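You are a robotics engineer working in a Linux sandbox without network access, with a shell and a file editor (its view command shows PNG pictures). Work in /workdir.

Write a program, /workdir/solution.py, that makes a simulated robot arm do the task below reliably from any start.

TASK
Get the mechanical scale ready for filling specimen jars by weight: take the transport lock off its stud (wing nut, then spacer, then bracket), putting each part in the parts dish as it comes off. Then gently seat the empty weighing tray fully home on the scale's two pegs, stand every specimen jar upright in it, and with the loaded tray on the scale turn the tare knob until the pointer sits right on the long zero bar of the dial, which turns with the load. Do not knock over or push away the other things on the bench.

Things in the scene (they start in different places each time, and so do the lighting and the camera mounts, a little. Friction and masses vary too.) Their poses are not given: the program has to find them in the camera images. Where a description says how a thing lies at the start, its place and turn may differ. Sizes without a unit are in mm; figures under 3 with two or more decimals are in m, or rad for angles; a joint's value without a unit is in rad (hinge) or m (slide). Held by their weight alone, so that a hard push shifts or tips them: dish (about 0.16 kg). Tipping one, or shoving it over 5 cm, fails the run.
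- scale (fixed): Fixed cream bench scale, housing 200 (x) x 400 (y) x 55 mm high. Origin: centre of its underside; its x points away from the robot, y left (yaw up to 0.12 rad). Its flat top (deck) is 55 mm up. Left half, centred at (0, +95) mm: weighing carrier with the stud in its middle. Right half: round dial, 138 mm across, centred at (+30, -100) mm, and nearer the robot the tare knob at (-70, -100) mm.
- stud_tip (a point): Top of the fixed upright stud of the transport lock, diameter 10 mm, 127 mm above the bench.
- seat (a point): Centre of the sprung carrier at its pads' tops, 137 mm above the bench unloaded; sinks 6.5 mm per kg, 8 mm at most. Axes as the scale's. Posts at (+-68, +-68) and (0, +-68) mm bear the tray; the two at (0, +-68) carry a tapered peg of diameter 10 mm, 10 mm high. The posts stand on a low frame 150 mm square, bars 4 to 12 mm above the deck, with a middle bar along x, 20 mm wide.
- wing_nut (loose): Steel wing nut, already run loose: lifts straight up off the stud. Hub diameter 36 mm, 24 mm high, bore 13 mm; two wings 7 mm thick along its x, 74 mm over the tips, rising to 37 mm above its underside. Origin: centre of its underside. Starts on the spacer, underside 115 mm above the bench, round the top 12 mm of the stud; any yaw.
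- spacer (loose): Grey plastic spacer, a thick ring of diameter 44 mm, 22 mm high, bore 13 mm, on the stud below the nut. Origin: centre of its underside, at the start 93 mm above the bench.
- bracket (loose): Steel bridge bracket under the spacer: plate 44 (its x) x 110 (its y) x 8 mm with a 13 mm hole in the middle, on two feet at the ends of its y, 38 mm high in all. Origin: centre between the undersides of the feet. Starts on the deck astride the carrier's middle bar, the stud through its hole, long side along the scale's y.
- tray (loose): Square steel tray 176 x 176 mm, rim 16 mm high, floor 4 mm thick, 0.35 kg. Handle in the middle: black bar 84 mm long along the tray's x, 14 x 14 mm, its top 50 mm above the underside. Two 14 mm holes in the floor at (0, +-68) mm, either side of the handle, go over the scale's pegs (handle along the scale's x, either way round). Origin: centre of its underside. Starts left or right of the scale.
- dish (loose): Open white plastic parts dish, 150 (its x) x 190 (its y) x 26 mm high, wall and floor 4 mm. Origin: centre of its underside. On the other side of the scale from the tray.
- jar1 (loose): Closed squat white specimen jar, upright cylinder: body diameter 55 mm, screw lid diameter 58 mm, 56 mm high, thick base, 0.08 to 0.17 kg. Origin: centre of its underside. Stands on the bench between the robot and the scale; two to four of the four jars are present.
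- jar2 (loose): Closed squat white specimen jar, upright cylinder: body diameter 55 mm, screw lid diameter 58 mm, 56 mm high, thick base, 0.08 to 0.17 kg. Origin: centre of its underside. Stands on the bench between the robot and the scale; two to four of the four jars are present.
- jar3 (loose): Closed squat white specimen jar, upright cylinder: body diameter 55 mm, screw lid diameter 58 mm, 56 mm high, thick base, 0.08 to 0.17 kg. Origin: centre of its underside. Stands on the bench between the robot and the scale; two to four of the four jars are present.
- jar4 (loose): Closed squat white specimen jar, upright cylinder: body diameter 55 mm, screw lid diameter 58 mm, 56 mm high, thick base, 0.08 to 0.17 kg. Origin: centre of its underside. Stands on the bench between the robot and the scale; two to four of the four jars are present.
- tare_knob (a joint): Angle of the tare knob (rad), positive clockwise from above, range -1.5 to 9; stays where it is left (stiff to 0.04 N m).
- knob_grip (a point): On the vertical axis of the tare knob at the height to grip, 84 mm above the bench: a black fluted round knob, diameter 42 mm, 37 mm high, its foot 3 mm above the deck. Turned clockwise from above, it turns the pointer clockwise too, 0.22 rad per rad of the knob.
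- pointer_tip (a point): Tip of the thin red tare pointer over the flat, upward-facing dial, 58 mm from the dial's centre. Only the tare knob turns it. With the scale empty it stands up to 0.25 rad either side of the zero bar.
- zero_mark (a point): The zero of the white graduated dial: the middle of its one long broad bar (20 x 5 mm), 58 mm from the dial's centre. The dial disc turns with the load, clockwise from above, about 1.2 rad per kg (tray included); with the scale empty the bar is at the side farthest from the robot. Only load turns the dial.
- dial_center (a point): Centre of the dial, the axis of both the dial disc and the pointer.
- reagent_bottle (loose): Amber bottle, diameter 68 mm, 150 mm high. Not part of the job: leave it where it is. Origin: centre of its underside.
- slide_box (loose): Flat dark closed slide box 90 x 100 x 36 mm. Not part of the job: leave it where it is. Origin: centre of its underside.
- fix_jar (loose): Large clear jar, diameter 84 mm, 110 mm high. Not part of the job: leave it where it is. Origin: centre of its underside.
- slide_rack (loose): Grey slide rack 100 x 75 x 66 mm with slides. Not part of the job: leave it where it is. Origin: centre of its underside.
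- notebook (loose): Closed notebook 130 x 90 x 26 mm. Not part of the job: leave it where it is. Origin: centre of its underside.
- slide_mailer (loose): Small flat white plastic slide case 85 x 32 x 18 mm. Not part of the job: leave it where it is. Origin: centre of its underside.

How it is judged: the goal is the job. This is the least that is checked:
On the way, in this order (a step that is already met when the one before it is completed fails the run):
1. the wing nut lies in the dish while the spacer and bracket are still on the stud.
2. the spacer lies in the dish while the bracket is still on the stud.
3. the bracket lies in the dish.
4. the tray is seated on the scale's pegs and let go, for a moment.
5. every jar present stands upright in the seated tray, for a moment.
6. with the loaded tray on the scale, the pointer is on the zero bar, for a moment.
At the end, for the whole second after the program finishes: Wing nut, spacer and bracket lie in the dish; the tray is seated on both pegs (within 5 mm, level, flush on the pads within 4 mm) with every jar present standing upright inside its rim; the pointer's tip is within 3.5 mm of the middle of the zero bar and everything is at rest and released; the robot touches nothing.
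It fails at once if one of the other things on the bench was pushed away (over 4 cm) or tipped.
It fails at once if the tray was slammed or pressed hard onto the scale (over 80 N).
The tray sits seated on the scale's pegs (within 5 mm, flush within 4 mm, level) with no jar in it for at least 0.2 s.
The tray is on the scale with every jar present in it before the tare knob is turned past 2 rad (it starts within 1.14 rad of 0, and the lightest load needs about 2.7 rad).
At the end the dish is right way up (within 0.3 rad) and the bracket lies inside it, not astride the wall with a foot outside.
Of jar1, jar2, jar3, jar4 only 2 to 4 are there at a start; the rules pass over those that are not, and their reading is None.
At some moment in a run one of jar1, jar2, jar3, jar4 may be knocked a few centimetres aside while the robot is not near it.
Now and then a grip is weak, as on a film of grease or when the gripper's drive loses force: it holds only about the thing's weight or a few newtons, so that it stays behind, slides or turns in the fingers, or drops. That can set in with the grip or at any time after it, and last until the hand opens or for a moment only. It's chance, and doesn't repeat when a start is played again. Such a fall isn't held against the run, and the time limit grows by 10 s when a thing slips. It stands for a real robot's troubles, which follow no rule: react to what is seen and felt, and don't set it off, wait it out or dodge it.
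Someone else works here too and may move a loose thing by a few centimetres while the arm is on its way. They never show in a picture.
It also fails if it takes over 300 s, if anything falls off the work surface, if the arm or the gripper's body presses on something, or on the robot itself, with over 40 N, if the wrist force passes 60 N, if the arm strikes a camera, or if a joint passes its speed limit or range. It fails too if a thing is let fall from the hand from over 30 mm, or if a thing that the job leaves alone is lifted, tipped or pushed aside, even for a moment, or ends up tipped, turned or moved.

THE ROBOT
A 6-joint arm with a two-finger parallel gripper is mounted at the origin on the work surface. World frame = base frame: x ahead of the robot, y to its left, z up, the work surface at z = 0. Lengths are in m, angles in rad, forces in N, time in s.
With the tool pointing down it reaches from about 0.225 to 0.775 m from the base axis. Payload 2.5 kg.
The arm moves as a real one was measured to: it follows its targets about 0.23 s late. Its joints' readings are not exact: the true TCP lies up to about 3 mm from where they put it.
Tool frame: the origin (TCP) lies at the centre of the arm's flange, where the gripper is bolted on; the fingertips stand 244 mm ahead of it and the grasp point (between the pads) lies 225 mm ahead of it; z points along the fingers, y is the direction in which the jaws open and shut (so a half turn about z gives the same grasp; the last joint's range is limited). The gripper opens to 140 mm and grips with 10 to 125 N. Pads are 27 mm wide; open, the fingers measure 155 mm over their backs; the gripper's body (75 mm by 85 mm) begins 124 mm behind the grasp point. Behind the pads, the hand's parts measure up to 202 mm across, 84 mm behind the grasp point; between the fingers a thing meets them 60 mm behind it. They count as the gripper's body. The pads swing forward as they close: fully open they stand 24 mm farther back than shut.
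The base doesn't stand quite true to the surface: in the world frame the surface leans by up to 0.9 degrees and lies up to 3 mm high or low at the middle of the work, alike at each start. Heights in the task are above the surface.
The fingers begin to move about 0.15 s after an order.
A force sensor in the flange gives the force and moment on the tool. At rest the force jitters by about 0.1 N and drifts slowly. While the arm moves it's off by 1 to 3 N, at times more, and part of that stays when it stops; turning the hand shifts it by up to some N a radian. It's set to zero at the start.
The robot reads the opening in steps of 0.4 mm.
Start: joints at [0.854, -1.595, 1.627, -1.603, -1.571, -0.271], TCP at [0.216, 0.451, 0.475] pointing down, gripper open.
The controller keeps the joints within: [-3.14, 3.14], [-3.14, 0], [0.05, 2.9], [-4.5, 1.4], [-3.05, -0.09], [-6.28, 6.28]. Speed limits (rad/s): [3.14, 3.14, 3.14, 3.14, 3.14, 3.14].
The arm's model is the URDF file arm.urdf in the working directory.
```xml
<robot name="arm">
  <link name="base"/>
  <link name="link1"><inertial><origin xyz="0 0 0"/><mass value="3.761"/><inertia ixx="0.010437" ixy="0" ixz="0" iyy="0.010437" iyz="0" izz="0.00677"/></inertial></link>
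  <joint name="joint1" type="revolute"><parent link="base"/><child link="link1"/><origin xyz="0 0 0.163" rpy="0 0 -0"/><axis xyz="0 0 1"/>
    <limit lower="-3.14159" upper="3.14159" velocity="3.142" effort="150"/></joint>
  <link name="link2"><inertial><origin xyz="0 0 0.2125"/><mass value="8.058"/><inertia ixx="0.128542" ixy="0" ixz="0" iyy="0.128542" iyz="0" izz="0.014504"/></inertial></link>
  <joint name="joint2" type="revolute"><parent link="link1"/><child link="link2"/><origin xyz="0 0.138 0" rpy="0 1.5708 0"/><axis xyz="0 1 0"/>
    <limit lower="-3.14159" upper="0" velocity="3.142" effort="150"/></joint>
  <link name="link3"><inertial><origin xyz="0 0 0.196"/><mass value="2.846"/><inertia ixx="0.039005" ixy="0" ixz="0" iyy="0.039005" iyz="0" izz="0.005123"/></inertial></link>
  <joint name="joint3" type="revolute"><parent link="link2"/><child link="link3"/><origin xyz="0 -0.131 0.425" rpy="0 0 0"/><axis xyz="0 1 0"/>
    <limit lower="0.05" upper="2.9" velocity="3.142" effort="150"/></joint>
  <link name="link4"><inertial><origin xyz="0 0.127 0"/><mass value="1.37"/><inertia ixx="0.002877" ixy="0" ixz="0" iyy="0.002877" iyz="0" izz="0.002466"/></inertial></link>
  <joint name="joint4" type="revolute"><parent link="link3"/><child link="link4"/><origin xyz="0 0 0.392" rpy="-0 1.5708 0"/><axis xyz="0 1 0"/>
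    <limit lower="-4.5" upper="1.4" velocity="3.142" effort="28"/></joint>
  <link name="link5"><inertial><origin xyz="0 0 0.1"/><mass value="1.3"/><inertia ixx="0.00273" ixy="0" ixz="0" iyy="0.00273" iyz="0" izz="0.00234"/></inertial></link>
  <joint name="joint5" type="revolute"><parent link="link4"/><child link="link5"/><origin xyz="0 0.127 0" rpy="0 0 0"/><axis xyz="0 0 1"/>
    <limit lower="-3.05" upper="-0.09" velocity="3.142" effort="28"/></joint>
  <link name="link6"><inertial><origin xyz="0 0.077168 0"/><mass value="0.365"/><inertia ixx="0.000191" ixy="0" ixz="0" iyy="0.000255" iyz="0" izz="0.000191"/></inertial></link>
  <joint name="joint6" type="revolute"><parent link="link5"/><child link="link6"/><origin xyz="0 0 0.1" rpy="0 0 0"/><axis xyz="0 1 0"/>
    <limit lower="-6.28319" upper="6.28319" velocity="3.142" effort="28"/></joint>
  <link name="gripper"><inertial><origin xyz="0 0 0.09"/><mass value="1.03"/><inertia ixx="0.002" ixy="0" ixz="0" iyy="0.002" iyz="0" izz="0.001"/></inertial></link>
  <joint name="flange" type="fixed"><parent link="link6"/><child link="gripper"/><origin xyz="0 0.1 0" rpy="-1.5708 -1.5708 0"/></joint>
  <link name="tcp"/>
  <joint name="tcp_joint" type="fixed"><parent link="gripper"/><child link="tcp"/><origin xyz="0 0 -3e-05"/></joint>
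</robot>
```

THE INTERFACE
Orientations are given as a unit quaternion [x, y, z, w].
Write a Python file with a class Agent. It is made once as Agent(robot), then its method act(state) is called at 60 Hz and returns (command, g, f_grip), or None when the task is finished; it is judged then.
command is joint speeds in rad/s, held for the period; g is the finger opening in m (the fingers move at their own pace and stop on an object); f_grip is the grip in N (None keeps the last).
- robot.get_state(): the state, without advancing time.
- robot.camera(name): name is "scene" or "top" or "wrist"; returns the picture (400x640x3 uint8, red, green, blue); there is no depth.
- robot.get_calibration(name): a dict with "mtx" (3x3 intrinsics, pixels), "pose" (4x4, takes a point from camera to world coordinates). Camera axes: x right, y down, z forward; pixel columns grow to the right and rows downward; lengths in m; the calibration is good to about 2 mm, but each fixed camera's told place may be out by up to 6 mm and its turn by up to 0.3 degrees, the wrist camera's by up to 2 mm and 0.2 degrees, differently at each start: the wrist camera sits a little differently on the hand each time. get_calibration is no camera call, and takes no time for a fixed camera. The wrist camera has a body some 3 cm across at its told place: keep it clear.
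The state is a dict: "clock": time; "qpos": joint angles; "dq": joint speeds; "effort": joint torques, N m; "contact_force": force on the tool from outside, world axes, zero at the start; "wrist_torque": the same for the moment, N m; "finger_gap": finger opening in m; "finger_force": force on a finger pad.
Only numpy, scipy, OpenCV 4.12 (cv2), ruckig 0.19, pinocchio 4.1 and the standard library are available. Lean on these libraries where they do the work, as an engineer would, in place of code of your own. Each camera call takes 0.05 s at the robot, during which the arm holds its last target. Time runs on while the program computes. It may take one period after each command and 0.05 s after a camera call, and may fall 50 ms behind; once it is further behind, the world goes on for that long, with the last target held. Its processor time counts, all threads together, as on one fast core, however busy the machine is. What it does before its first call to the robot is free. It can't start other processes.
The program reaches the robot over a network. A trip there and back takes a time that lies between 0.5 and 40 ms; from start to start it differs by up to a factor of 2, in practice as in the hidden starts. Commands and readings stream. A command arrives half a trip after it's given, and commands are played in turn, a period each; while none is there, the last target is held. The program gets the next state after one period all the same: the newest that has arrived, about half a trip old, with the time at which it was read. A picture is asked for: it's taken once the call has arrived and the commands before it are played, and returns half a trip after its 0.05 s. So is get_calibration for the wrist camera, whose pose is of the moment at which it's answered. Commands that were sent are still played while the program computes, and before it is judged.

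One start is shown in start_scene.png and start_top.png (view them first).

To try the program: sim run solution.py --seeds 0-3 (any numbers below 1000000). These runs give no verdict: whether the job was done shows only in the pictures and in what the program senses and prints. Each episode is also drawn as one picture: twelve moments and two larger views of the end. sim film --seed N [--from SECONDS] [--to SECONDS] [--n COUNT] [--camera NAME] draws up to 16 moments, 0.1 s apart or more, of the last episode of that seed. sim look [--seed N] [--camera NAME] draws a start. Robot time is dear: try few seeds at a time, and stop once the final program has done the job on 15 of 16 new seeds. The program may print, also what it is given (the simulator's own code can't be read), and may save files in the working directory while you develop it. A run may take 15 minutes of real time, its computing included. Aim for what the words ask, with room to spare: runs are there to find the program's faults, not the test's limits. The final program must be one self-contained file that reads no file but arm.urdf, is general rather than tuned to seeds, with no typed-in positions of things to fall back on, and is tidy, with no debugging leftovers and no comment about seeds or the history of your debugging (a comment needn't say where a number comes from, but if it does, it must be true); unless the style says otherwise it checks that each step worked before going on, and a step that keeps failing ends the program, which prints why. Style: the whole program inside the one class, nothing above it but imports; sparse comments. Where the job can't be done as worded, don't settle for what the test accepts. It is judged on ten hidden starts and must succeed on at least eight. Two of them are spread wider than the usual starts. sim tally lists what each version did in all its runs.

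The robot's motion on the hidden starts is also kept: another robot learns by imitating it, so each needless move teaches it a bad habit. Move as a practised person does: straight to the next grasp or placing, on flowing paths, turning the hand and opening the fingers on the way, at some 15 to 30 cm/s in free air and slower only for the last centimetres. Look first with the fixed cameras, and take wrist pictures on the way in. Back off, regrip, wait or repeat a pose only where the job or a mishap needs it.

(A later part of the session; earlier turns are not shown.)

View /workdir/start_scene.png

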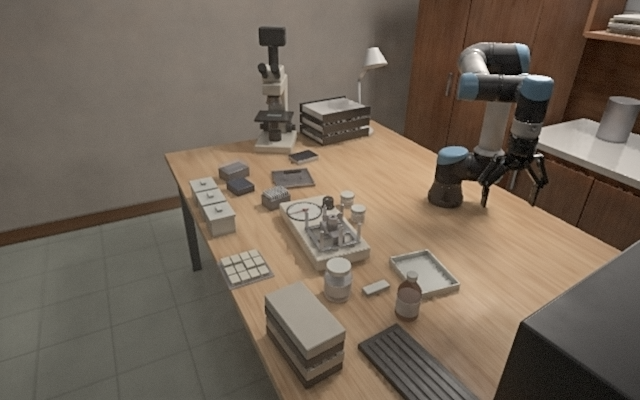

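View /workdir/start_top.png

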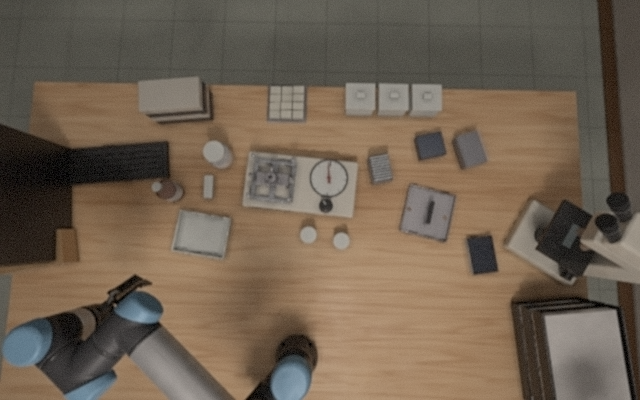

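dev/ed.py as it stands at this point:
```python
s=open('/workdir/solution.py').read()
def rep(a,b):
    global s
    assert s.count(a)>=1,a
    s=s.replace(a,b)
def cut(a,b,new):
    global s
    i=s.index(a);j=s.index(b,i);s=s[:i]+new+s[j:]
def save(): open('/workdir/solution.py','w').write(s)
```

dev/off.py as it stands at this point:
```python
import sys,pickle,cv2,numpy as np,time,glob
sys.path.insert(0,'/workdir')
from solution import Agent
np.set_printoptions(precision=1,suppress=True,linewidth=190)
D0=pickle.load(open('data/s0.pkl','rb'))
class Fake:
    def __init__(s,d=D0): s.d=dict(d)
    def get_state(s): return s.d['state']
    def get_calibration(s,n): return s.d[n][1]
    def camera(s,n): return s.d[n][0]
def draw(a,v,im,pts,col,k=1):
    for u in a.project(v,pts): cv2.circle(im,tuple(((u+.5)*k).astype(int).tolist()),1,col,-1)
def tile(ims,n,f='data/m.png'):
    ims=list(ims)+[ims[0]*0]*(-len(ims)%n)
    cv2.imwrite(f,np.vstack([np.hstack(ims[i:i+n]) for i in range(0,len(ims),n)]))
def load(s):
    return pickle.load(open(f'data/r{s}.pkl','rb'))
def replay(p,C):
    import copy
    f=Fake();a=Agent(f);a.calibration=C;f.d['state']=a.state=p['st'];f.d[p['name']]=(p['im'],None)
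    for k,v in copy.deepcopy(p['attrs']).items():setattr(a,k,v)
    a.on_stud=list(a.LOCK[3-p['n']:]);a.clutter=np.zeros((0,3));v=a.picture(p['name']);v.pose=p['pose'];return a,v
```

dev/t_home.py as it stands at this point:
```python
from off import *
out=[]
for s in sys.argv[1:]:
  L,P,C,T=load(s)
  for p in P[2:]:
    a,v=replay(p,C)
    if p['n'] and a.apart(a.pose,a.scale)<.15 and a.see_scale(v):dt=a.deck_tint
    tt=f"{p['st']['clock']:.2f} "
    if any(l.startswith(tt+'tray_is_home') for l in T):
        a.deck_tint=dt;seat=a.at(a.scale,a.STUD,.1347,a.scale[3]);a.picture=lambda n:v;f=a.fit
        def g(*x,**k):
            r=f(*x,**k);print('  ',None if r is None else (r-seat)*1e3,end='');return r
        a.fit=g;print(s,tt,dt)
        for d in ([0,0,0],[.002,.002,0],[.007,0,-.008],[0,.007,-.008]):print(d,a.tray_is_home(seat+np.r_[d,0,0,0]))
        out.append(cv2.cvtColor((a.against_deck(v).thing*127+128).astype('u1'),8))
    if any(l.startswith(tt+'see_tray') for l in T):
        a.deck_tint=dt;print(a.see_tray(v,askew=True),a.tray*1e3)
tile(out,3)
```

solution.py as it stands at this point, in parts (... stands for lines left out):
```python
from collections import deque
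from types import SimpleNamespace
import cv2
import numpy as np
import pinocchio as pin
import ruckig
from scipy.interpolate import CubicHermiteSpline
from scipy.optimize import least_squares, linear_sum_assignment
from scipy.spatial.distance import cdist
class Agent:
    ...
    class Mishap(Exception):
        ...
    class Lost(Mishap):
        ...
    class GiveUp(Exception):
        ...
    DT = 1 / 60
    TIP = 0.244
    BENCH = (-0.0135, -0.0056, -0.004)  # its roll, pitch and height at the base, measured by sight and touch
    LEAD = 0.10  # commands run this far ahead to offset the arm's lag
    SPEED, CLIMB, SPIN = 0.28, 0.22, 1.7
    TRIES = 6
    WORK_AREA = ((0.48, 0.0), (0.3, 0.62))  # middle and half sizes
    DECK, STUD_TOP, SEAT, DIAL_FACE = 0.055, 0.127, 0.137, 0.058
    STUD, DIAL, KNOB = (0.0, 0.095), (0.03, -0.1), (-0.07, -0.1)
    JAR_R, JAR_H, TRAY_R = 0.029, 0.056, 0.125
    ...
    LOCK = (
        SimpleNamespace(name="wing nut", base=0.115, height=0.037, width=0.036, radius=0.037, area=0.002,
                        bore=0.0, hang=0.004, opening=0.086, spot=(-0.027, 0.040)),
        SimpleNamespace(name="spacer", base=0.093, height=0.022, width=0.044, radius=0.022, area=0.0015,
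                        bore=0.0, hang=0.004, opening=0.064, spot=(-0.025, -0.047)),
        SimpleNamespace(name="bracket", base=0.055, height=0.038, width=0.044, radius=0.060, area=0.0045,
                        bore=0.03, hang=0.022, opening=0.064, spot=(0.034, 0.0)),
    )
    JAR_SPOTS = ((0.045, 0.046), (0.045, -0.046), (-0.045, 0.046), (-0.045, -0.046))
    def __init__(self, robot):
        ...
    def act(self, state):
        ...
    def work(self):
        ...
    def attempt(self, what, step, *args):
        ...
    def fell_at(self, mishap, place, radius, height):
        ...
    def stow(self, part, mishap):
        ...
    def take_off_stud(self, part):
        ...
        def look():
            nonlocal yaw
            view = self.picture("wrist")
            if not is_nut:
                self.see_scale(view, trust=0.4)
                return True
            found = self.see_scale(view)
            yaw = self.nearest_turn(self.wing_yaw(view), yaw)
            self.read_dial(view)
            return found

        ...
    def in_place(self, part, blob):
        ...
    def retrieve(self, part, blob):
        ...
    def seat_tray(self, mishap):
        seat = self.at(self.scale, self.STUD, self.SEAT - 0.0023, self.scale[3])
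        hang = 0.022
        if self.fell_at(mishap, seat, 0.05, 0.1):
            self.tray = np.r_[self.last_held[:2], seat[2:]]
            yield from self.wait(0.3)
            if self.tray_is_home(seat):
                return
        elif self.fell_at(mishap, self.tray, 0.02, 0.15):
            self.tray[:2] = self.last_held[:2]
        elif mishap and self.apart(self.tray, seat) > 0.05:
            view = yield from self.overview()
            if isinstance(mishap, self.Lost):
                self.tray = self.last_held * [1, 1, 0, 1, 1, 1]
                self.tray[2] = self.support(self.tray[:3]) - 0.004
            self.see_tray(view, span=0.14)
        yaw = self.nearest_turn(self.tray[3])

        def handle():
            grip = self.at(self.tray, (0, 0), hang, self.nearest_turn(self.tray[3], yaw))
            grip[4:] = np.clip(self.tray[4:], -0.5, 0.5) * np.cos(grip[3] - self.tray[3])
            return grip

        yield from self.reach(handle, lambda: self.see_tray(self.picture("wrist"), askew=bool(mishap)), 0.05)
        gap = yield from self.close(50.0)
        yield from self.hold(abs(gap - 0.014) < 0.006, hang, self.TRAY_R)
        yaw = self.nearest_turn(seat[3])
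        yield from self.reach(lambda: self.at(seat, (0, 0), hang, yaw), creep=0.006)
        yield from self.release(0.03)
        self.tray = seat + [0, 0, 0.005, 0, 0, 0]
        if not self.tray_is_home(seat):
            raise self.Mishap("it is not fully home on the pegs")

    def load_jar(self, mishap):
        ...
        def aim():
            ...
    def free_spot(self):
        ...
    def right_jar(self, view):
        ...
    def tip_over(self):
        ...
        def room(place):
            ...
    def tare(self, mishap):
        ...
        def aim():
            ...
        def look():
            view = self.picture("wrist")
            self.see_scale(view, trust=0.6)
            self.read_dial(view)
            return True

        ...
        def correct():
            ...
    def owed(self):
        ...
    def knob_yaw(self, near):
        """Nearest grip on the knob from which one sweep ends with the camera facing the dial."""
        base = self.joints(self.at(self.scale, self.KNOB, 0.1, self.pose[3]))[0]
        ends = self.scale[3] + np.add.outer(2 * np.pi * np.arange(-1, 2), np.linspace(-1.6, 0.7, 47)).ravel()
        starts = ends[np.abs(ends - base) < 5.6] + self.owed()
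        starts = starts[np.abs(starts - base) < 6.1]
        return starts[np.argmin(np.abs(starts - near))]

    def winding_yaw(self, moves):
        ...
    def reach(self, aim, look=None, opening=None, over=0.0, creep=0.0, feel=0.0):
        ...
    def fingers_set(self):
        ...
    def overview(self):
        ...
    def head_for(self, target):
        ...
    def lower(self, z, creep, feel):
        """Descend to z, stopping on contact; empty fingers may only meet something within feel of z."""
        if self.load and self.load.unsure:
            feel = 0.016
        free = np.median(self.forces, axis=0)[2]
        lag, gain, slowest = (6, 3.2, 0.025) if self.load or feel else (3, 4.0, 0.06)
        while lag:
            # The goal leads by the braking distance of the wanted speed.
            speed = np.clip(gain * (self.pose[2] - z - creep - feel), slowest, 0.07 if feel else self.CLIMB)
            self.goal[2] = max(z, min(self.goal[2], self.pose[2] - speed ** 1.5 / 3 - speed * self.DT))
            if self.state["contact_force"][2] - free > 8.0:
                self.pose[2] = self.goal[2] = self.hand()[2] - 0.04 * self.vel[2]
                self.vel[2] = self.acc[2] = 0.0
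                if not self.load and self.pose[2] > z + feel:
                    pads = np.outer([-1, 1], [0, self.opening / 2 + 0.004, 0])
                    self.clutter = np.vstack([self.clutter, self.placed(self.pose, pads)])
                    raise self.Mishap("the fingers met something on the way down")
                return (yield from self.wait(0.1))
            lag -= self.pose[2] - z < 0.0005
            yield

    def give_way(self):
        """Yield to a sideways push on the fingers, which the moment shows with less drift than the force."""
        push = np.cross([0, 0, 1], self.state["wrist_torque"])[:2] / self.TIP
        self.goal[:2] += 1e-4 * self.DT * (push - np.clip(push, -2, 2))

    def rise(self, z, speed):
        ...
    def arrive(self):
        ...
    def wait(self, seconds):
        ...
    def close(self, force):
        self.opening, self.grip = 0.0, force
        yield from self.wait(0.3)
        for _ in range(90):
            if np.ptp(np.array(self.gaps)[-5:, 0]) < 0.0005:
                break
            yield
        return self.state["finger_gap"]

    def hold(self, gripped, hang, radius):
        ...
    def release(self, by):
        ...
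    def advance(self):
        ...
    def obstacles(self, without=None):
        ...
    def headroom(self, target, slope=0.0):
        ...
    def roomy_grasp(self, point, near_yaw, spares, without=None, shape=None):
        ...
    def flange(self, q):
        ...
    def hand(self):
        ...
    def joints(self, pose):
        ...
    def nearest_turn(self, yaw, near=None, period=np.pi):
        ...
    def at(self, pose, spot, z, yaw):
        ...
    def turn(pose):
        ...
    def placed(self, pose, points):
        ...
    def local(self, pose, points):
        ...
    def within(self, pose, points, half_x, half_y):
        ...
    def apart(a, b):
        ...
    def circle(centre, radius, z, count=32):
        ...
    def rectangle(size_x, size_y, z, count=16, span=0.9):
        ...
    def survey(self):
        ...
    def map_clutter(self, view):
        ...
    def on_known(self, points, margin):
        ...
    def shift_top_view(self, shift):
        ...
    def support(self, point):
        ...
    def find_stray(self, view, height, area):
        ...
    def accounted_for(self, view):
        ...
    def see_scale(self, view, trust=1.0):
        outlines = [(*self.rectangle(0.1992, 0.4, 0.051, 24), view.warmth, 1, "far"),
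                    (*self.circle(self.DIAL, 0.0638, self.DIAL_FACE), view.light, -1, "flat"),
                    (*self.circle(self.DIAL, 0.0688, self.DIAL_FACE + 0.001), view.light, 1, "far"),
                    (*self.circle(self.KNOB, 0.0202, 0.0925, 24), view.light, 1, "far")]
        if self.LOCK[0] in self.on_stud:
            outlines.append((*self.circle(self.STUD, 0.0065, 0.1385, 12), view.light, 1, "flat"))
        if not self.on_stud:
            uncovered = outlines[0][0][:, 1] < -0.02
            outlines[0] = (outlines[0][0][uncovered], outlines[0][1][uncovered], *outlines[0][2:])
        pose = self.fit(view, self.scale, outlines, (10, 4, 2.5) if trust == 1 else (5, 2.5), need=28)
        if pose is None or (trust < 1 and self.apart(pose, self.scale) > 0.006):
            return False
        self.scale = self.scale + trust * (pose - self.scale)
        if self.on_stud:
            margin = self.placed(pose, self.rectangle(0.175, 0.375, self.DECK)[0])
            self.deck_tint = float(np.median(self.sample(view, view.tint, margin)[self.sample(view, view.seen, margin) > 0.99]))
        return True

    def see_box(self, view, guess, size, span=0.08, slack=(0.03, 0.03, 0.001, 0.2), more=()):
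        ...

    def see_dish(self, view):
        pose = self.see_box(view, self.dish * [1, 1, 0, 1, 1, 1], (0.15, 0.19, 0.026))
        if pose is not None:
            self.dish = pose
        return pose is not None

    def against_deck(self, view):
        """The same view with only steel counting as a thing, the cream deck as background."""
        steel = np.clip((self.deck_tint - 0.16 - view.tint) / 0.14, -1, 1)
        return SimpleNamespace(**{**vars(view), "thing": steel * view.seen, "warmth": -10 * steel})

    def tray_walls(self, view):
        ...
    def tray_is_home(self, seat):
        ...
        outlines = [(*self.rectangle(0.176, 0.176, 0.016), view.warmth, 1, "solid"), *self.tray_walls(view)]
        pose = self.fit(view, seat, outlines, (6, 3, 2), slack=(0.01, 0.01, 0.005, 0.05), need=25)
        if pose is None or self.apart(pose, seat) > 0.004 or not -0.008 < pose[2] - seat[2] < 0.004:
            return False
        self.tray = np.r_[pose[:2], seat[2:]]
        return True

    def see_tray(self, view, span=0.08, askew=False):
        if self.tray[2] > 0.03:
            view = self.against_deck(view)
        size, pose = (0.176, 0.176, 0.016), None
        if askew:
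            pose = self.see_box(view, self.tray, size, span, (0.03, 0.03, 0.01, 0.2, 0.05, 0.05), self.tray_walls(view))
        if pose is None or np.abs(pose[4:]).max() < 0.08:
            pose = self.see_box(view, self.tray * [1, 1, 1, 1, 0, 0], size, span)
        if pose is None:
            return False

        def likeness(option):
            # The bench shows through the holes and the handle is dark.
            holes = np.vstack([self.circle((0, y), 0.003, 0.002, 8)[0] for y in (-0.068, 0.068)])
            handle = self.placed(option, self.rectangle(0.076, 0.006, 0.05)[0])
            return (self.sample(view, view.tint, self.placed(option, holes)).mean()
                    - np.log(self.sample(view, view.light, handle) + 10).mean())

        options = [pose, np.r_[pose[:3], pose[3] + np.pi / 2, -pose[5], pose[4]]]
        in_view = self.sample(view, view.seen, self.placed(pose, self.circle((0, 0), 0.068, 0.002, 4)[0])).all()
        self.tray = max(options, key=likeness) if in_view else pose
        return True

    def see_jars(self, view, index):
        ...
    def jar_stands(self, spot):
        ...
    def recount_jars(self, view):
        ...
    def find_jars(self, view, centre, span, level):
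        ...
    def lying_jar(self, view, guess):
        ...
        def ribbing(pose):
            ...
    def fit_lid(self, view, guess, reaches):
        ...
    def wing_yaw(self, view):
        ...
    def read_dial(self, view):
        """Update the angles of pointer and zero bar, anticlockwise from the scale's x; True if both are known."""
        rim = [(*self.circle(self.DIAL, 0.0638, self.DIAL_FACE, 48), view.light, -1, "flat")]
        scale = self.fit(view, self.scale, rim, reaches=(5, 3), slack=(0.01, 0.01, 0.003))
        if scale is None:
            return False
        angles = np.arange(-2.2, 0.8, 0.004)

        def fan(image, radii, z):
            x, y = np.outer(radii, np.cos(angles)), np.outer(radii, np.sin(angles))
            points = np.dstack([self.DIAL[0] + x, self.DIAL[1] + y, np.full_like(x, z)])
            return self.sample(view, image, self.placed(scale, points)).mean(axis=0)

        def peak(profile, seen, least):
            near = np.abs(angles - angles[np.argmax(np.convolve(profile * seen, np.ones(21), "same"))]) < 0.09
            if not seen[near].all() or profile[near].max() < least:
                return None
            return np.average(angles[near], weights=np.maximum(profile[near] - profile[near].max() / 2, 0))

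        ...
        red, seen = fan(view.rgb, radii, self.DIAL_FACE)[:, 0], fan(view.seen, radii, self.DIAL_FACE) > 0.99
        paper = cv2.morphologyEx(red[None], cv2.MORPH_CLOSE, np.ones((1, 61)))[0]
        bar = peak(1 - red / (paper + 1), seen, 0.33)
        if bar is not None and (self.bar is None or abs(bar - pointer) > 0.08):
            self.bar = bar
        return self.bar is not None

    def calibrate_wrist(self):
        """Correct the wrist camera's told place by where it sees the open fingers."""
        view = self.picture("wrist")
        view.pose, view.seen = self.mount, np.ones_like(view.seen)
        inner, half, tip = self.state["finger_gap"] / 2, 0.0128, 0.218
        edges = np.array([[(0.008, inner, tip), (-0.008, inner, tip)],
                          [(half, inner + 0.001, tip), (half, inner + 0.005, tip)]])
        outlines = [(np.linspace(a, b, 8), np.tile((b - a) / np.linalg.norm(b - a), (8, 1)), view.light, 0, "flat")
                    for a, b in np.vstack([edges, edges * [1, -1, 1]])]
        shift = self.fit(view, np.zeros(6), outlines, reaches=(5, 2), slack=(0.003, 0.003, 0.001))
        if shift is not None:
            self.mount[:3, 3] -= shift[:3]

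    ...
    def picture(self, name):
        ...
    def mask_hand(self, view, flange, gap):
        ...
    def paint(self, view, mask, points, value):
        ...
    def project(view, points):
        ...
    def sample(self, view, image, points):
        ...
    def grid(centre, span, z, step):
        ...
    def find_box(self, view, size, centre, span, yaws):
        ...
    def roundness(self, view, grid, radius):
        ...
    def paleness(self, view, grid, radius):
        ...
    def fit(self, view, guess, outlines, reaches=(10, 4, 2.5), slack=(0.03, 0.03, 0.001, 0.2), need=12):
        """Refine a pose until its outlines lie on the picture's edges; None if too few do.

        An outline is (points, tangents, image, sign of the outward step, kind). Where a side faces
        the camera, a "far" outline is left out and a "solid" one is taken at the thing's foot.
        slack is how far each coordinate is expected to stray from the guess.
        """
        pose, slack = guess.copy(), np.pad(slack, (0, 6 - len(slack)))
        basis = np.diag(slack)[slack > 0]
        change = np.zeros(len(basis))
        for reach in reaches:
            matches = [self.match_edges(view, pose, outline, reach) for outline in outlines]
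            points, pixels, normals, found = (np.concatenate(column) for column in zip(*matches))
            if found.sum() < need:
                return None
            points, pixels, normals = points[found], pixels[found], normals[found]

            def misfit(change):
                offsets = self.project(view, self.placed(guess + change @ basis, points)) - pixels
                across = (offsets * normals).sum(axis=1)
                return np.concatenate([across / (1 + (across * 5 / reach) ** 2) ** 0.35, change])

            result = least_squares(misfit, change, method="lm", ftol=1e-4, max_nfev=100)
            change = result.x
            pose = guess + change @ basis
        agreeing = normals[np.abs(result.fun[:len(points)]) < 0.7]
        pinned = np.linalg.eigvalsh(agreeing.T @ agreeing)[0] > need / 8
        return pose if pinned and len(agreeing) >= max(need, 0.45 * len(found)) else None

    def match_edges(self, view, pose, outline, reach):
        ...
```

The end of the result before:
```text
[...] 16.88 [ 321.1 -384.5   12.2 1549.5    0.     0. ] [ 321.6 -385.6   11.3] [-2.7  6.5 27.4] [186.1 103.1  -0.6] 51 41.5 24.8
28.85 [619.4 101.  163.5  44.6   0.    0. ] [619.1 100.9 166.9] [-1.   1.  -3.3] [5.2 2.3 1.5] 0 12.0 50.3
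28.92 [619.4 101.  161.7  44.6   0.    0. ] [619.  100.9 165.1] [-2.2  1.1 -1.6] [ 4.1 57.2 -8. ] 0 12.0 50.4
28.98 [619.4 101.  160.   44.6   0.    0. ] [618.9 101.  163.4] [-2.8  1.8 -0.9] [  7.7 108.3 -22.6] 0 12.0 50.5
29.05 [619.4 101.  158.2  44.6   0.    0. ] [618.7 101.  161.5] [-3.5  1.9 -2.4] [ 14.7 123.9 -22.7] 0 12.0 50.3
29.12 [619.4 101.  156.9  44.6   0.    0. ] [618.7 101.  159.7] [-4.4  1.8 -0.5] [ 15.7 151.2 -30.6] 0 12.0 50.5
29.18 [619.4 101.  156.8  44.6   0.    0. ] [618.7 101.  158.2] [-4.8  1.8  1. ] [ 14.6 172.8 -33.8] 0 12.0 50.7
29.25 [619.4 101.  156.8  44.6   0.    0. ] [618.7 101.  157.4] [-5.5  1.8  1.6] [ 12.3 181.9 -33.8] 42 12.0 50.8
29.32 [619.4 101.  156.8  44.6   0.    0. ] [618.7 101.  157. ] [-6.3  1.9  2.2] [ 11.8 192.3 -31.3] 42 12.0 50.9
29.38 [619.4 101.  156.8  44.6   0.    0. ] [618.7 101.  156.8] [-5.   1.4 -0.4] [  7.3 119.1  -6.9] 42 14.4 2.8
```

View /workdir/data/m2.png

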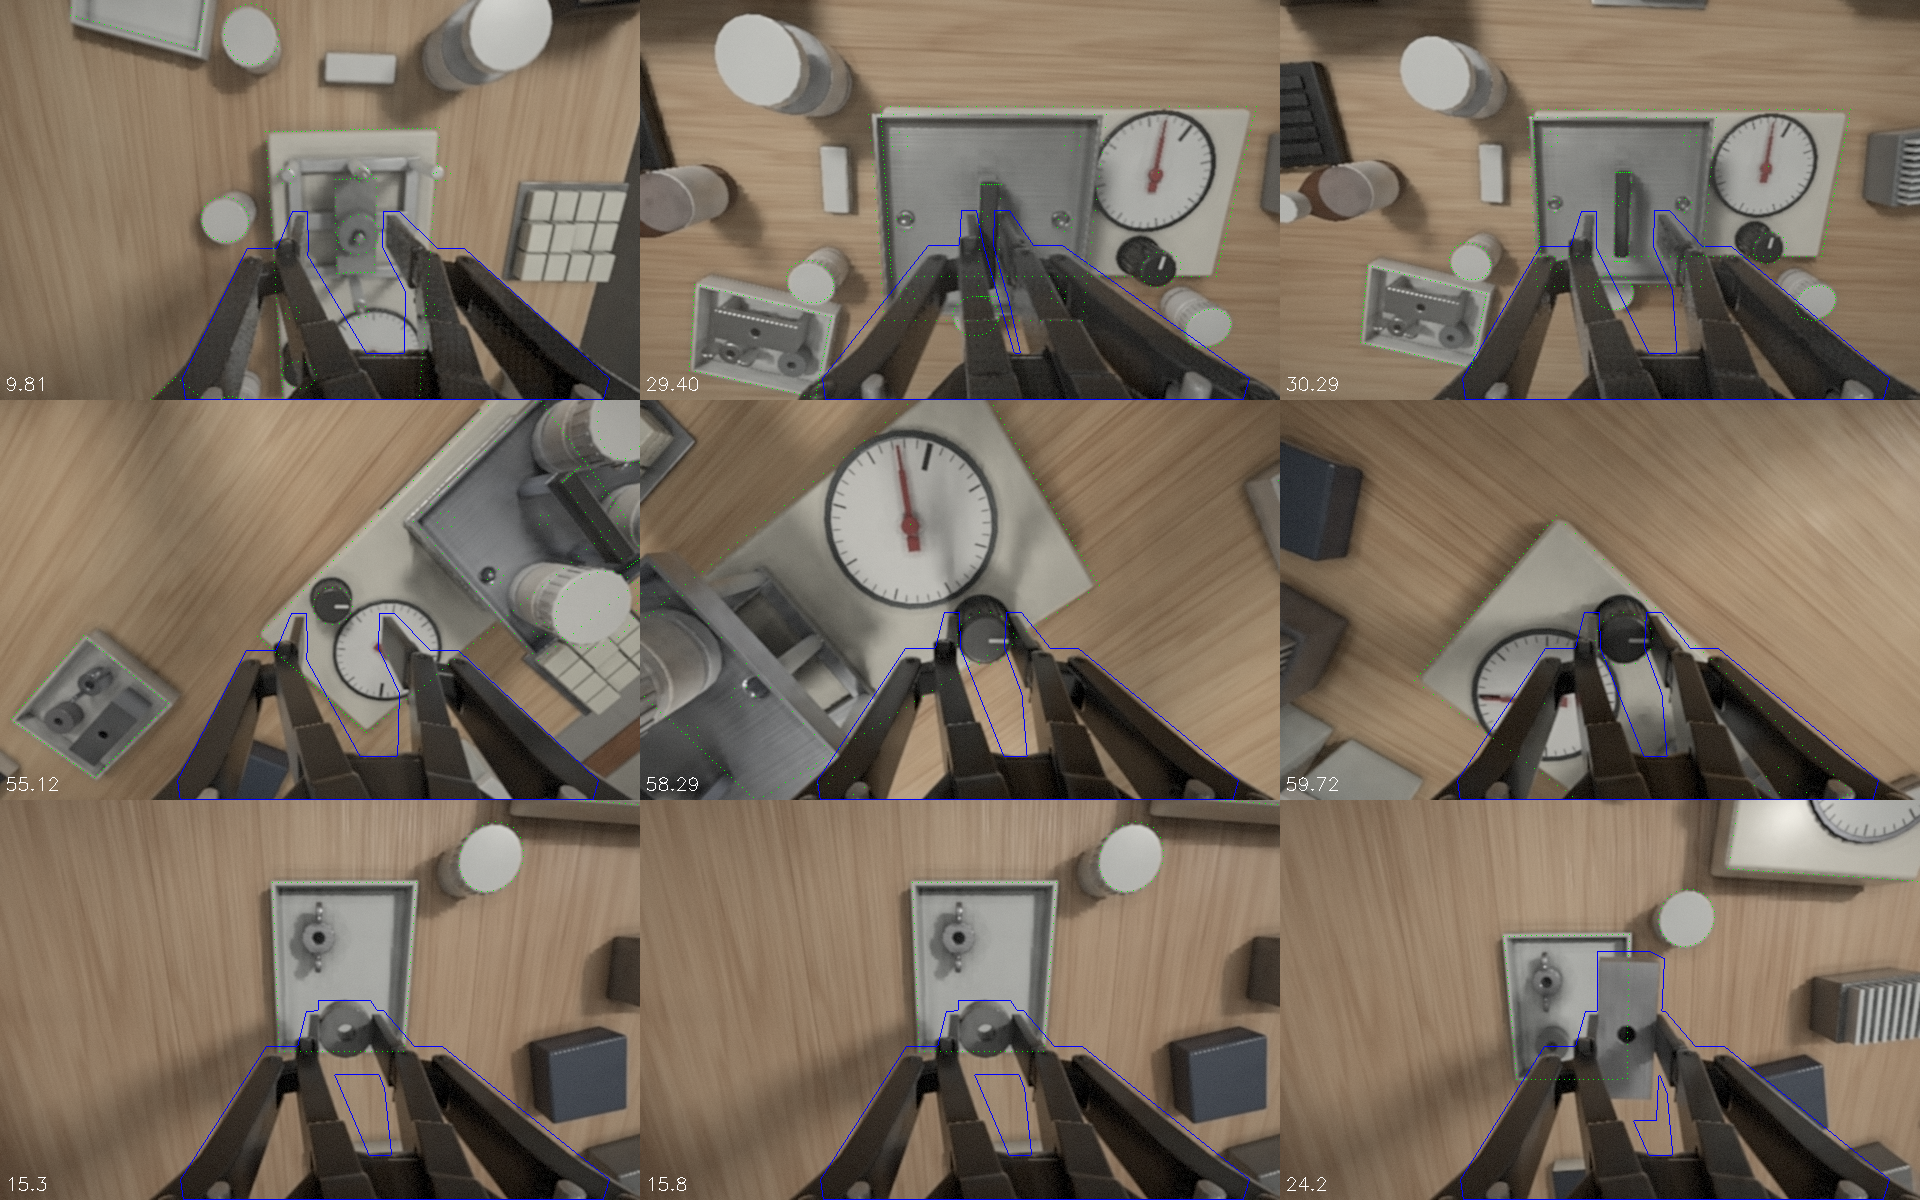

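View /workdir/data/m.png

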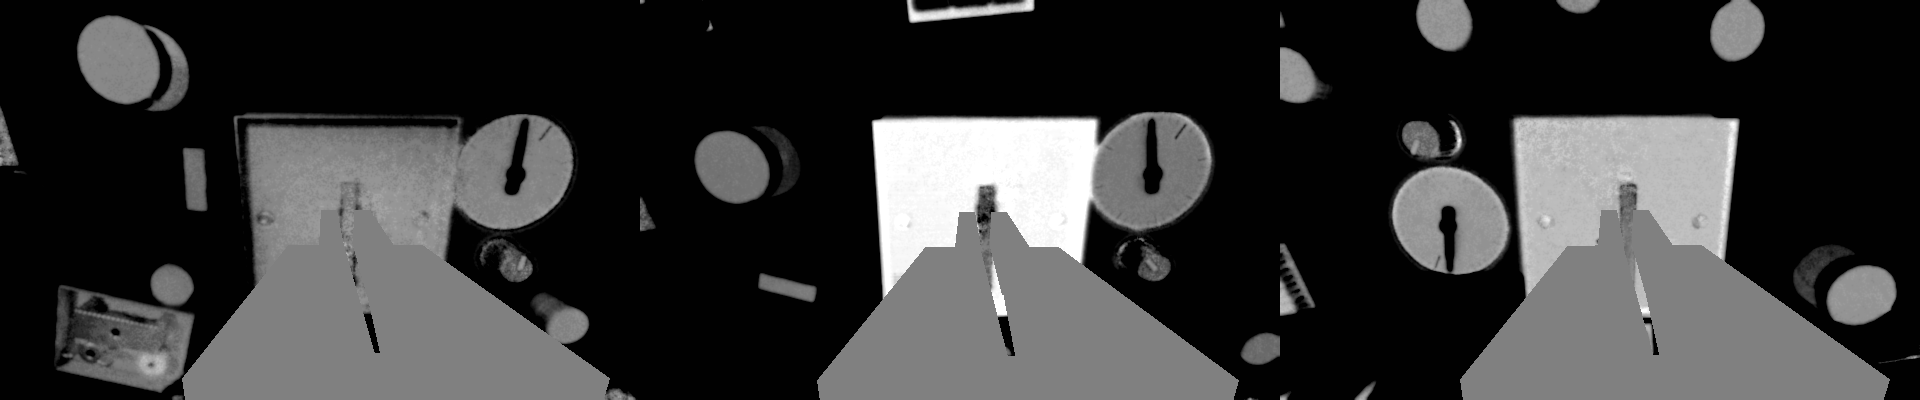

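```bash
cd /workdir/dev; python3 - <<'E'
from ed import *
cut("    def against_deck","    def see_tray(",'''    def against_deck(self, view, tray):
        """The same view with only the tray's steel counting as a thing, the cream deck as background."""
        floor = self.placed(tray, self.rectangle(0.1, 0.1, 0.004)[0])
        contrast = max(self.deck_tint - self.median_tint(view, floor), 0.08)
        steel = np.clip(3 * (self.deck_tint - view.tint) / contrast - 1.5, -1, 1)
        steel = cv2.morphologyEx(steel, cv2.MORPH_CLOSE, np.ones((9, 9)))
        return SimpleNamespace(**{**vars(view), "thing": steel * view.seen, "warmth": -10 * steel})

    def median_tint(self, view, points):
        tints = self.sample(view, view.tint, points)[self.sample(view, view.seen, points) > 0.99]
        return float(np.median(tints)) if len(tints) else 0.0

    def tray_walls(self, view):
        return [(*self.rectangle(0.168, 0.168, 0.016), view.light, 1, "far"),
                (*self.rectangle(0.168, 0.168, 0.004), view.light, -1, "far")]

    def tray_is_home(self, seat, felt_home):
        """Sight decides; touch does where the picture shows no clear outline."""
        view = self.against_deck(self.picture("wrist"), seat)
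        self.read_dial(view)
        outlines = [(*self.rectangle(0.176, 0.176, 0.016), view.warmth, 1, "solid"), *self.tray_walls(view)]
        pose = self.fit(view, seat, outlines, (5, 3, 2), slack=(0.01, 0.01, 0.005, 0.05), need=25)
        if pose is None:
            self.tray = seat.copy()
            return felt_home
        self.tray = np.r_[pose[:2], seat[2:]]
        return max(self.apart(pose, seat), pose[2] - seat[2]) < (0.006 if felt_home else 0.004)

''')
rep("view = self.against_deck(view)","view = self.against_deck(view, self.tray)")
cut("            margin = self.placed(pose","        return True\n\n    def see_box","            self.deck_tint = self.median_tint(view, self.placed(pose, self.rectangle(0.175, 0.375, self.DECK)[0]))\n")
rep('''        yield from self.release(0.03)
        self.tray = seat + [0, 0, 0.005, 0, 0, 0]
        if not self.tray_is_home(seat):''','''        felt_home = self.pose[2] < seat[2] + hang + 0.004 and not self.load.unsure
        yield from self.release(0.03)
        if not self.tray_is_home(seat, felt_home):''')
rep('''            self.tray = np.r_[self.last_held[:2], seat[2:]]
            yield from self.wait(0.3)
            if self.tray_is_home(seat):''','''            yield from self.wait(0.3)
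            if self.tray_is_home(seat, False):''')
rep("            self.read_dial(view)\n            return found","            return found")
rep('''            lag -= self.pose[2] - z < 0.0005
''','''            if self.load and self.load.radius == self.TRAY_R:
                self.give_way()
            lag -= self.pose[2] - z < 0.0005
''')
rep("1e-4 * self.DT","1.5e-4 * self.DT")
rep("ends = self.scale[3] + np.add.outer(2 * np.pi * np.arange(-1, 2), np.linspace(-1.6, 0.7, 47)).ravel()","facing = np.arange(-1.1, 0.46, 0.05) if self.bar is None else np.arange(-1.5, 0.71, 0.05)\n        ends = self.scale[3] + np.add.outer(2 * np.pi * np.arange(-1, 2), facing).ravel()")
cut("        def fan(image","    def calibrate_wrist",'''        def fan(radii, z):
            x, y = np.outer(radii, np.cos(angles)), np.outer(radii, np.sin(angles))
            points = self.placed(scale, np.dstack([self.DIAL[0] + x, self.DIAL[1] + y, np.full_like(x, z)]))
            seen = self.sample(view, view.seen, points)
            colours = (self.sample(view, view.rgb, points) * seen[..., None]).sum(axis=0)
            return *(colours.T / np.maximum(seen.sum(axis=0), 1)), seen.mean(axis=0)

        def peak(profile, seen, least):
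            near = np.abs(angles - angles[np.argmax(np.convolve(profile * seen, np.ones(21), "same"))]) < 0.09
            if not seen[near].all() or profile[near].mean() < least:
                return None
            return np.average(angles[near], weights=np.maximum(profile[near] - profile[near].max() / 2, 0))

        red, green, _, seen = fan(np.linspace(0.025, 0.054, 16), self.DIAL_FACE + 0.004)
        pointer = peak((red - green) / (red + green + 1), seen > 0.4, 0.06)
        if pointer is not None:
            self.pointer = pointer
        if len(self.filled) >= self.jar_count:
            red, _, _, seen = fan(np.linspace(0.046, 0.060, 10), self.DIAL_FACE)
            paper = cv2.morphologyEx(red[None], cv2.MORPH_CLOSE, np.ones((1, 61)))[0]
            bar = peak(1 - red / (paper + 1), seen > 0.99, 0.19)
            if bar is not None and (self.bar is None or abs(bar - self.pointer) > 0.08):
                self.bar = bar
        return pointer is not None and self.bar is not None

''')
rep("self.rectangle(0.1992, 0.4, 0.051, 24)","self.rectangle(0.1992, 0.4, 0.051, 36, 0.94)")
save()
E
cd ..; cat > dev/t_all.py <<'E'
from off import *
import re
src=open('solution.py').read().replace("            if not seen[near].all() or","            PK.append(round(float(profile[near].mean()),2) if seen[near].all() else None)\n            if not seen[near].all() or").replace("        return pose if pinned","        FI[:]=[len(agreeing),len(found),pinned]\n        return pose if pinned")
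import off;ns={'PK':[],'FI':[]};exec(src,ns);off.Agent=ns['Agent']
for s in sys.argv[2:]:
  L,P,C,T=load(s);dt=.24;print('--',s)
  for p in P[2:]:
    tt=f"{p['st']['clock']:.2f} ";kinds=[l.split()[1] for l in T if l.startswith(tt)];a,v=replay(p,C);a.deck_tint=dt;a.picture=lambda n:v
    if 'see_scale' in kinds and p['n']:
        r=a.see_scale(v,1 if p['n']==3 else .999);dt=a.deck_tint
        if 's' in sys.argv[1]:print(tt,r,a.at(a.scale,a.STUD,0,a.scale[3])[:4]*1e3,ns['FI'])
    if 't' in sys.argv[1]:
      if 'tray_is_home' in kinds:
        seat=a.at(a.scale,a.STUD,.1347,a.scale[3]);f=a.fit;R=[]
        a.fit=lambda *x,**k:(R.append(f(*x,**k)),R[-1])[1]
        print(tt,a.tray_is_home(seat,False),None if R[-1] is None else (R[-1]-seat)*1e3,ns['FI'],'pointer',round(a.pointer,3))
      if 'see_tray' in kinds and a.tray[2]>.1 and (s!='49' or float(tt)<30.4):print(tt,a.see_tray(v,askew=True),a.tray*1e3,ns['FI'])
    if 'd' in sys.argv[1] and 'read_dial' in kinds and not p['n']:
        a.bar=None;a.pointer=9;ns['PK'].clear();print(tt,round(a.pose[3],2),a.read_dial(v),round(a.pointer,3),a.bar and round(a.bar,3),ns['PK'])
E
python3 dev/t_all.py std 3 4 5 6 7 8 10 11 21 49
```

```text
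-- 3
2.08  True [608.2  80.6   0.4  27.8] [65, 69, np.True_]
2.71  True [608.   79.8  -0.1  27.7] [128, 133, np.True_]
10.08  False [608.   79.7  -0.2  27.7] [128, 133, np.True_]
10.52  True [608.4  79.3  -0.5  29.3] [29, 31, np.True_]
17.33  False [608.   79.7  -0.2  27.7] [29, 31, np.True_]
17.76  True [608.4  79.3  -0.2  29.6] [29, 31, np.True_]
31.95  True [-0.5  0.7 -1.8 -4.   0.   0. ] [94, 123, np.True_] pointer -0.155
61.39  4.47 True -0.166 -1.067 [0.1, 0.29]
62.14  4.46 True -0.152 -1.057 [0.08, 0.26]
65.49  1.11 True -0.861 -1.065 [0.14, 0.31]
66.40  0.38 True -1.069 -1.086 [0.16, 0.28]
66.63  0.38 True -1.07 -1.087 [0.17, 0.29]
-- 4
2.16  False [ 648.8   94.    -0.2 -102.3] [48, 48, np.True_]
2.83  True [653.5  95.6  -0.8 -90. ] [81, 82, np.True_]
20.61  True [652.   95.5  -0.7 -89.2] [103, 106, np.True_]
21.04  True [653.1  95.2  -1.4 -90.1] [80, 81, np.True_]
39.62  True [652.1  95.2  -1.4 -89.5] [108, 111, np.True_]
40.06  True [653.1  95.2  -1.4 -90.6] [80, 82, np.True_]
70.88  True [ 0.6 -0.1 -6.1  5.8  0.   0. ] [73, 123, np.True_] pointer 0.041
-- 5
2.09  True [643.8 114.7  -0.1 -44.1] [36, 39, np.True_]
2.52  True [643.8 114.2  -0.2 -45.8] [75, 75, np.True_]
10.61  True [642.7 113.7  -0.5 -44.7] [103, 105, np.True_]
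11.07  True [643.5 113.3  -0.9 -44.8] [76, 78, np.True_]
19.65  True [643.6 115.6  -0.9 -46. ] [105, 107, np.True_]
20.11  True [643.7 113.3  -1.  -45.1] [77, 78, np.True_]
34.82  True [ 0.1  0.1  0.7 -1.3  0.   0. ] [97, 125, np.True_] pointer 0.095
35.40  True [643.7 112.9 132.  -56.5   0.    0. ] [28, 44, np.True_]
35.47  True [643.  110.7 141.5 -59.6   0.    0. ] [24, 43, np.True_]
38.37  False [-0.2 -0.   4.2 -2.9  0.   0. ] [79, 123, np.True_] pointer 0.095
52.58  1.47 True 0.085 -0.754 [0.11, 0.27]
53.22  1.63 True 0.082 -0.748 [0.1, 0.28]
56.83  -0.87 True -0.525 -0.748 [0.13, 0.3]
57.78  -1.69 True -0.765 -0.749 [0.16, 0.35]
58.02  -1.69 True -0.764 -0.749 [0.15, 0.35]
-- 6
2.12  True [631.1  86.9   1.1 -21.9] [65, 70, np.True_]
2.83  True [631.   86.1   1.  -21.7] [135, 138, np.True_]
10.45  True [631.2  87.7   1.6 -21. ] [68, 74, np.True_]
11.18  True [631.2  86.2   1.4 -22.8] [140, 144, np.True_]
18.62  True [629.7  85.9   0.9 -20.2] [105, 108, np.True_]
19.06  True [630.8  85.6   0.7 -22.3] [80, 82, np.True_]
26.26  False [630.7  85.9   1.  -22.1] [80, 82, np.True_]
26.68  True [631.2  86.1   0.9 -20.1] [31, 33, np.True_]
34.27  True [629.5  85.8   0.8 -18.8] [105, 108, np.True_]
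34.72  True [630.7  85.6   0.8 -22. ] [80, 82, np.True_]
47.12  True [-1.2  0.4 -7.5 -0.5  0.   0. ] [86, 128, np.True_] pointer -0.147
-- 7
2.08  True [638.6 120.    0.2 -55. ] [38, 41, np.True_]
3.31  True [637.4 119.5  -0.4 -57. ] [183, 201, np.True_]
11.23  True [636.8 120.2  -1.  -56.6] [161, 164, np.True_]
11.67  True [637.9 120.3  -0.7 -57.9] [115, 118, np.True_]
19.48  True [636.8 120.2  -1.  -56.7] [158, 161, np.True_]
19.91  True [638.3 121.9  -0.8 -58.5] [112, 120, np.True_]
33.67  True [-1.  -0.3  2.1  4.2  0.   0. ] [86, 123, np.True_] pointer -0.165
69.83  -2.23 True -0.161 -0.846 [0.07, 0.25]
70.46  -2.54 False 9 None [None, 0.05]
73.06  -4.84 False -0.63 None [0.11, 0.18]
74.00  -5.64 True -0.855 -0.87 [0.15, 0.29]
74.23  -5.64 True -0.857 -0.868 [0.16, 0.29]
-- 8
1.98  True [614.  124.1   0.8  77.6] [83, 89, np.True_]
2.47  True [613.8 123.6  -0.5  73.5] [126, 126, np.True_]
9.70  True [612.4 124.9   0.3  76.9] [113, 119, np.True_]
10.19  True [613.4 124.3  -0.7  75. ] [78, 79, np.True_]
17.62  True [612.4 124.9   0.2  76.8] [109, 114, np.True_]
18.11  True [613.9 126.   -0.4  75.6] [79, 81, np.True_]
31.43  True [-0.4 -1.6 -1.7 -0.4  0.   0. ] [99, 123, np.True_] pointer 0.079
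56.29  -1.33 True 0.077 -1.011 [0.1, 0.27]
57.09  -1.03 True 0.062 -1.009 [0.1, 0.26]
60.76  -5.12 True -0.783 -1.016 [0.13, 0.3]
61.73  -5.97 True -1.01 -0.99 [0.15, 0.28]
61.96  -5.97 True -1.009 -0.991 [0.15, 0.27]
-- 10
2.20  True [653.   78.6   0.1 -77.1] [34, 38, np.True_]
2.83  True [652.5  77.6  -0.7 -75.9] [122, 123, np.True_]
11.06  True [650.9  77.7  -0.4 -73.6] [106, 110, np.True_]
11.54  True [652.9  78.5  -0.7 -77.3] [81, 82, np.True_]
19.55  True [651.1  77.6  -0.6 -73.9] [105, 111, np.True_]
20.03  True [652.1  76.9  -0.8 -76.1] [76, 81, np.True_]
33.28  True [ 0.2 -1.1 -1.8 -7.7  0.   0. ] [95, 123, np.True_] pointer 0.172
54.46  2.21 False 9 None [0.05, 0.13]
55.12  2.28 False 9 -0.872 [0.0, 0.28]
58.29  -0.88 True -0.483 -0.874 [0.12, 0.32]
59.72  -2.48 True -0.899 -0.873 [0.12, 0.36]
59.95  -2.48 True -0.903 -0.872 [0.11, 0.36]
60.33  -2.48 False 9 -0.869 [None, 0.34]
61.01  -1.86 True -0.89 -0.874 [0.11, 0.29]
62.14  -1.7 True -0.895 -0.882 [0.13, 0.3]
62.71  -1.66 True -0.887 -0.878 [0.13, 0.33]
62.94  -1.66 True -0.889 -0.879 [0.13, 0.32]
-- 11
2.07  True [607.2  64.5   1.3  66.3] [72, 81, np.True_]
3.21  True [605.   65.3  -0.7  50.5] [190, 199, np.True_]
10.09  False [605.   65.5  -0.7  51. ] [190, 199, np.True_]
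10.51  False [605.   65.5  -0.7  51. ] [190, 199, np.True_]
12.57  True [605.6  65.5  -0.5  62.3] [74, 75, np.True_]
12.65  True [605.7  65.4  -0.9  62.6] [75, 76, np.True_]
26.06  True [607.5  66.    0.4  60.6] [61, 74, np.True_]
26.51  True [606.6  66.   -0.5  61.7] [80, 86, np.True_]
39.48  False None [65, 129, np.False_] pointer 0.027
40.03  True [619.8  69.4 137.6  61.5 141.   11.7] [75, 99, np.True_]
40.48  True [618.8  69.2 136.4  66.5 161.4  35.3] [79, 97, np.True_]
43.85  True [ 0.1  0.2 -0.5  2.9  0.   0. ] [75, 123, np.True_] pointer 0.019
82.97  4.33 False 9 None [0.06, 0.15]
83.59  4.09 False 9 -0.656 [None, 0.25]
86.34  1.56 False -0.533 None [0.09, None]
87.28  0.76 True -0.706 -0.666 [0.15, 0.43]
88.08  0.96 True -0.666 -0.648 [0.15, 0.32]
88.32  0.96 True -0.663 -0.646 [0.15, 0.33]
-- 21
2.12  True [648.4 102.3   0.4 -88.1] [33, 36, np.True_]
2.76  True [647.8 101.2   0.2 -92.6] [107, 108, np.True_]
10.57  True [646.8 101.5  -0.1 -91.9] [82, 86, np.True_]
11.04  True [647.4 100.8  -0.5 -91.6] [77, 79, np.True_]
19.22  True [646.3 101.7   0.3 -90.3] [108, 113, np.True_]
19.68  True [647.4 100.8  -0.4 -92.3] [79, 81, np.True_]
33.83  True [-0.3 -0.2  0.   3.   0.   0. ] [99, 123, np.True_] pointer -0.099
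59.48  4.45 True -0.097 -1.034 [0.08, 0.28]
60.27  4.45 False 9 -1.026 [0.05, 0.19]
63.58  0.98 True -0.826 -1.037 [0.14, 0.31]
64.49  0.24 True -1.039 -1.057 [0.16, 0.24]
64.72  0.24 True -1.042 -1.061 [0.16, 0.25]
-- 49
2.02  True [619.9 100.8   0.7  39.5] [70, 79, np.True_]
2.53  True [619.5 101.    0.1  44.1] [63, 68, np.True_]
9.35  False [619.4 101.    0.1  44.6] [63, 68, np.True_]
9.81  True [619.4  99.7   0.1  39.4] [28, 31, np.True_]
15.84  False [619.4 101.    0.1  44.6] [28, 31, np.True_]
16.27  False [619.4 101.    0.1  44.6] [28, 31, np.True_]
29.40  True [  0.3   1.1  -1.7 -17.2   0.    0. ] [75, 129, np.True_] pointer -0.029
30.00  True [610.2 102.2 139.8  44.6   0.    0. ] [22, 42, np.True_]
30.07  True [610.8  89.8 139.8  42.6   0.    0. ] [26, 43, np.True_]
30.29  True [610.7  89.6 139.8  39.8   0.    0. ] [26, 43, np.True_]
```

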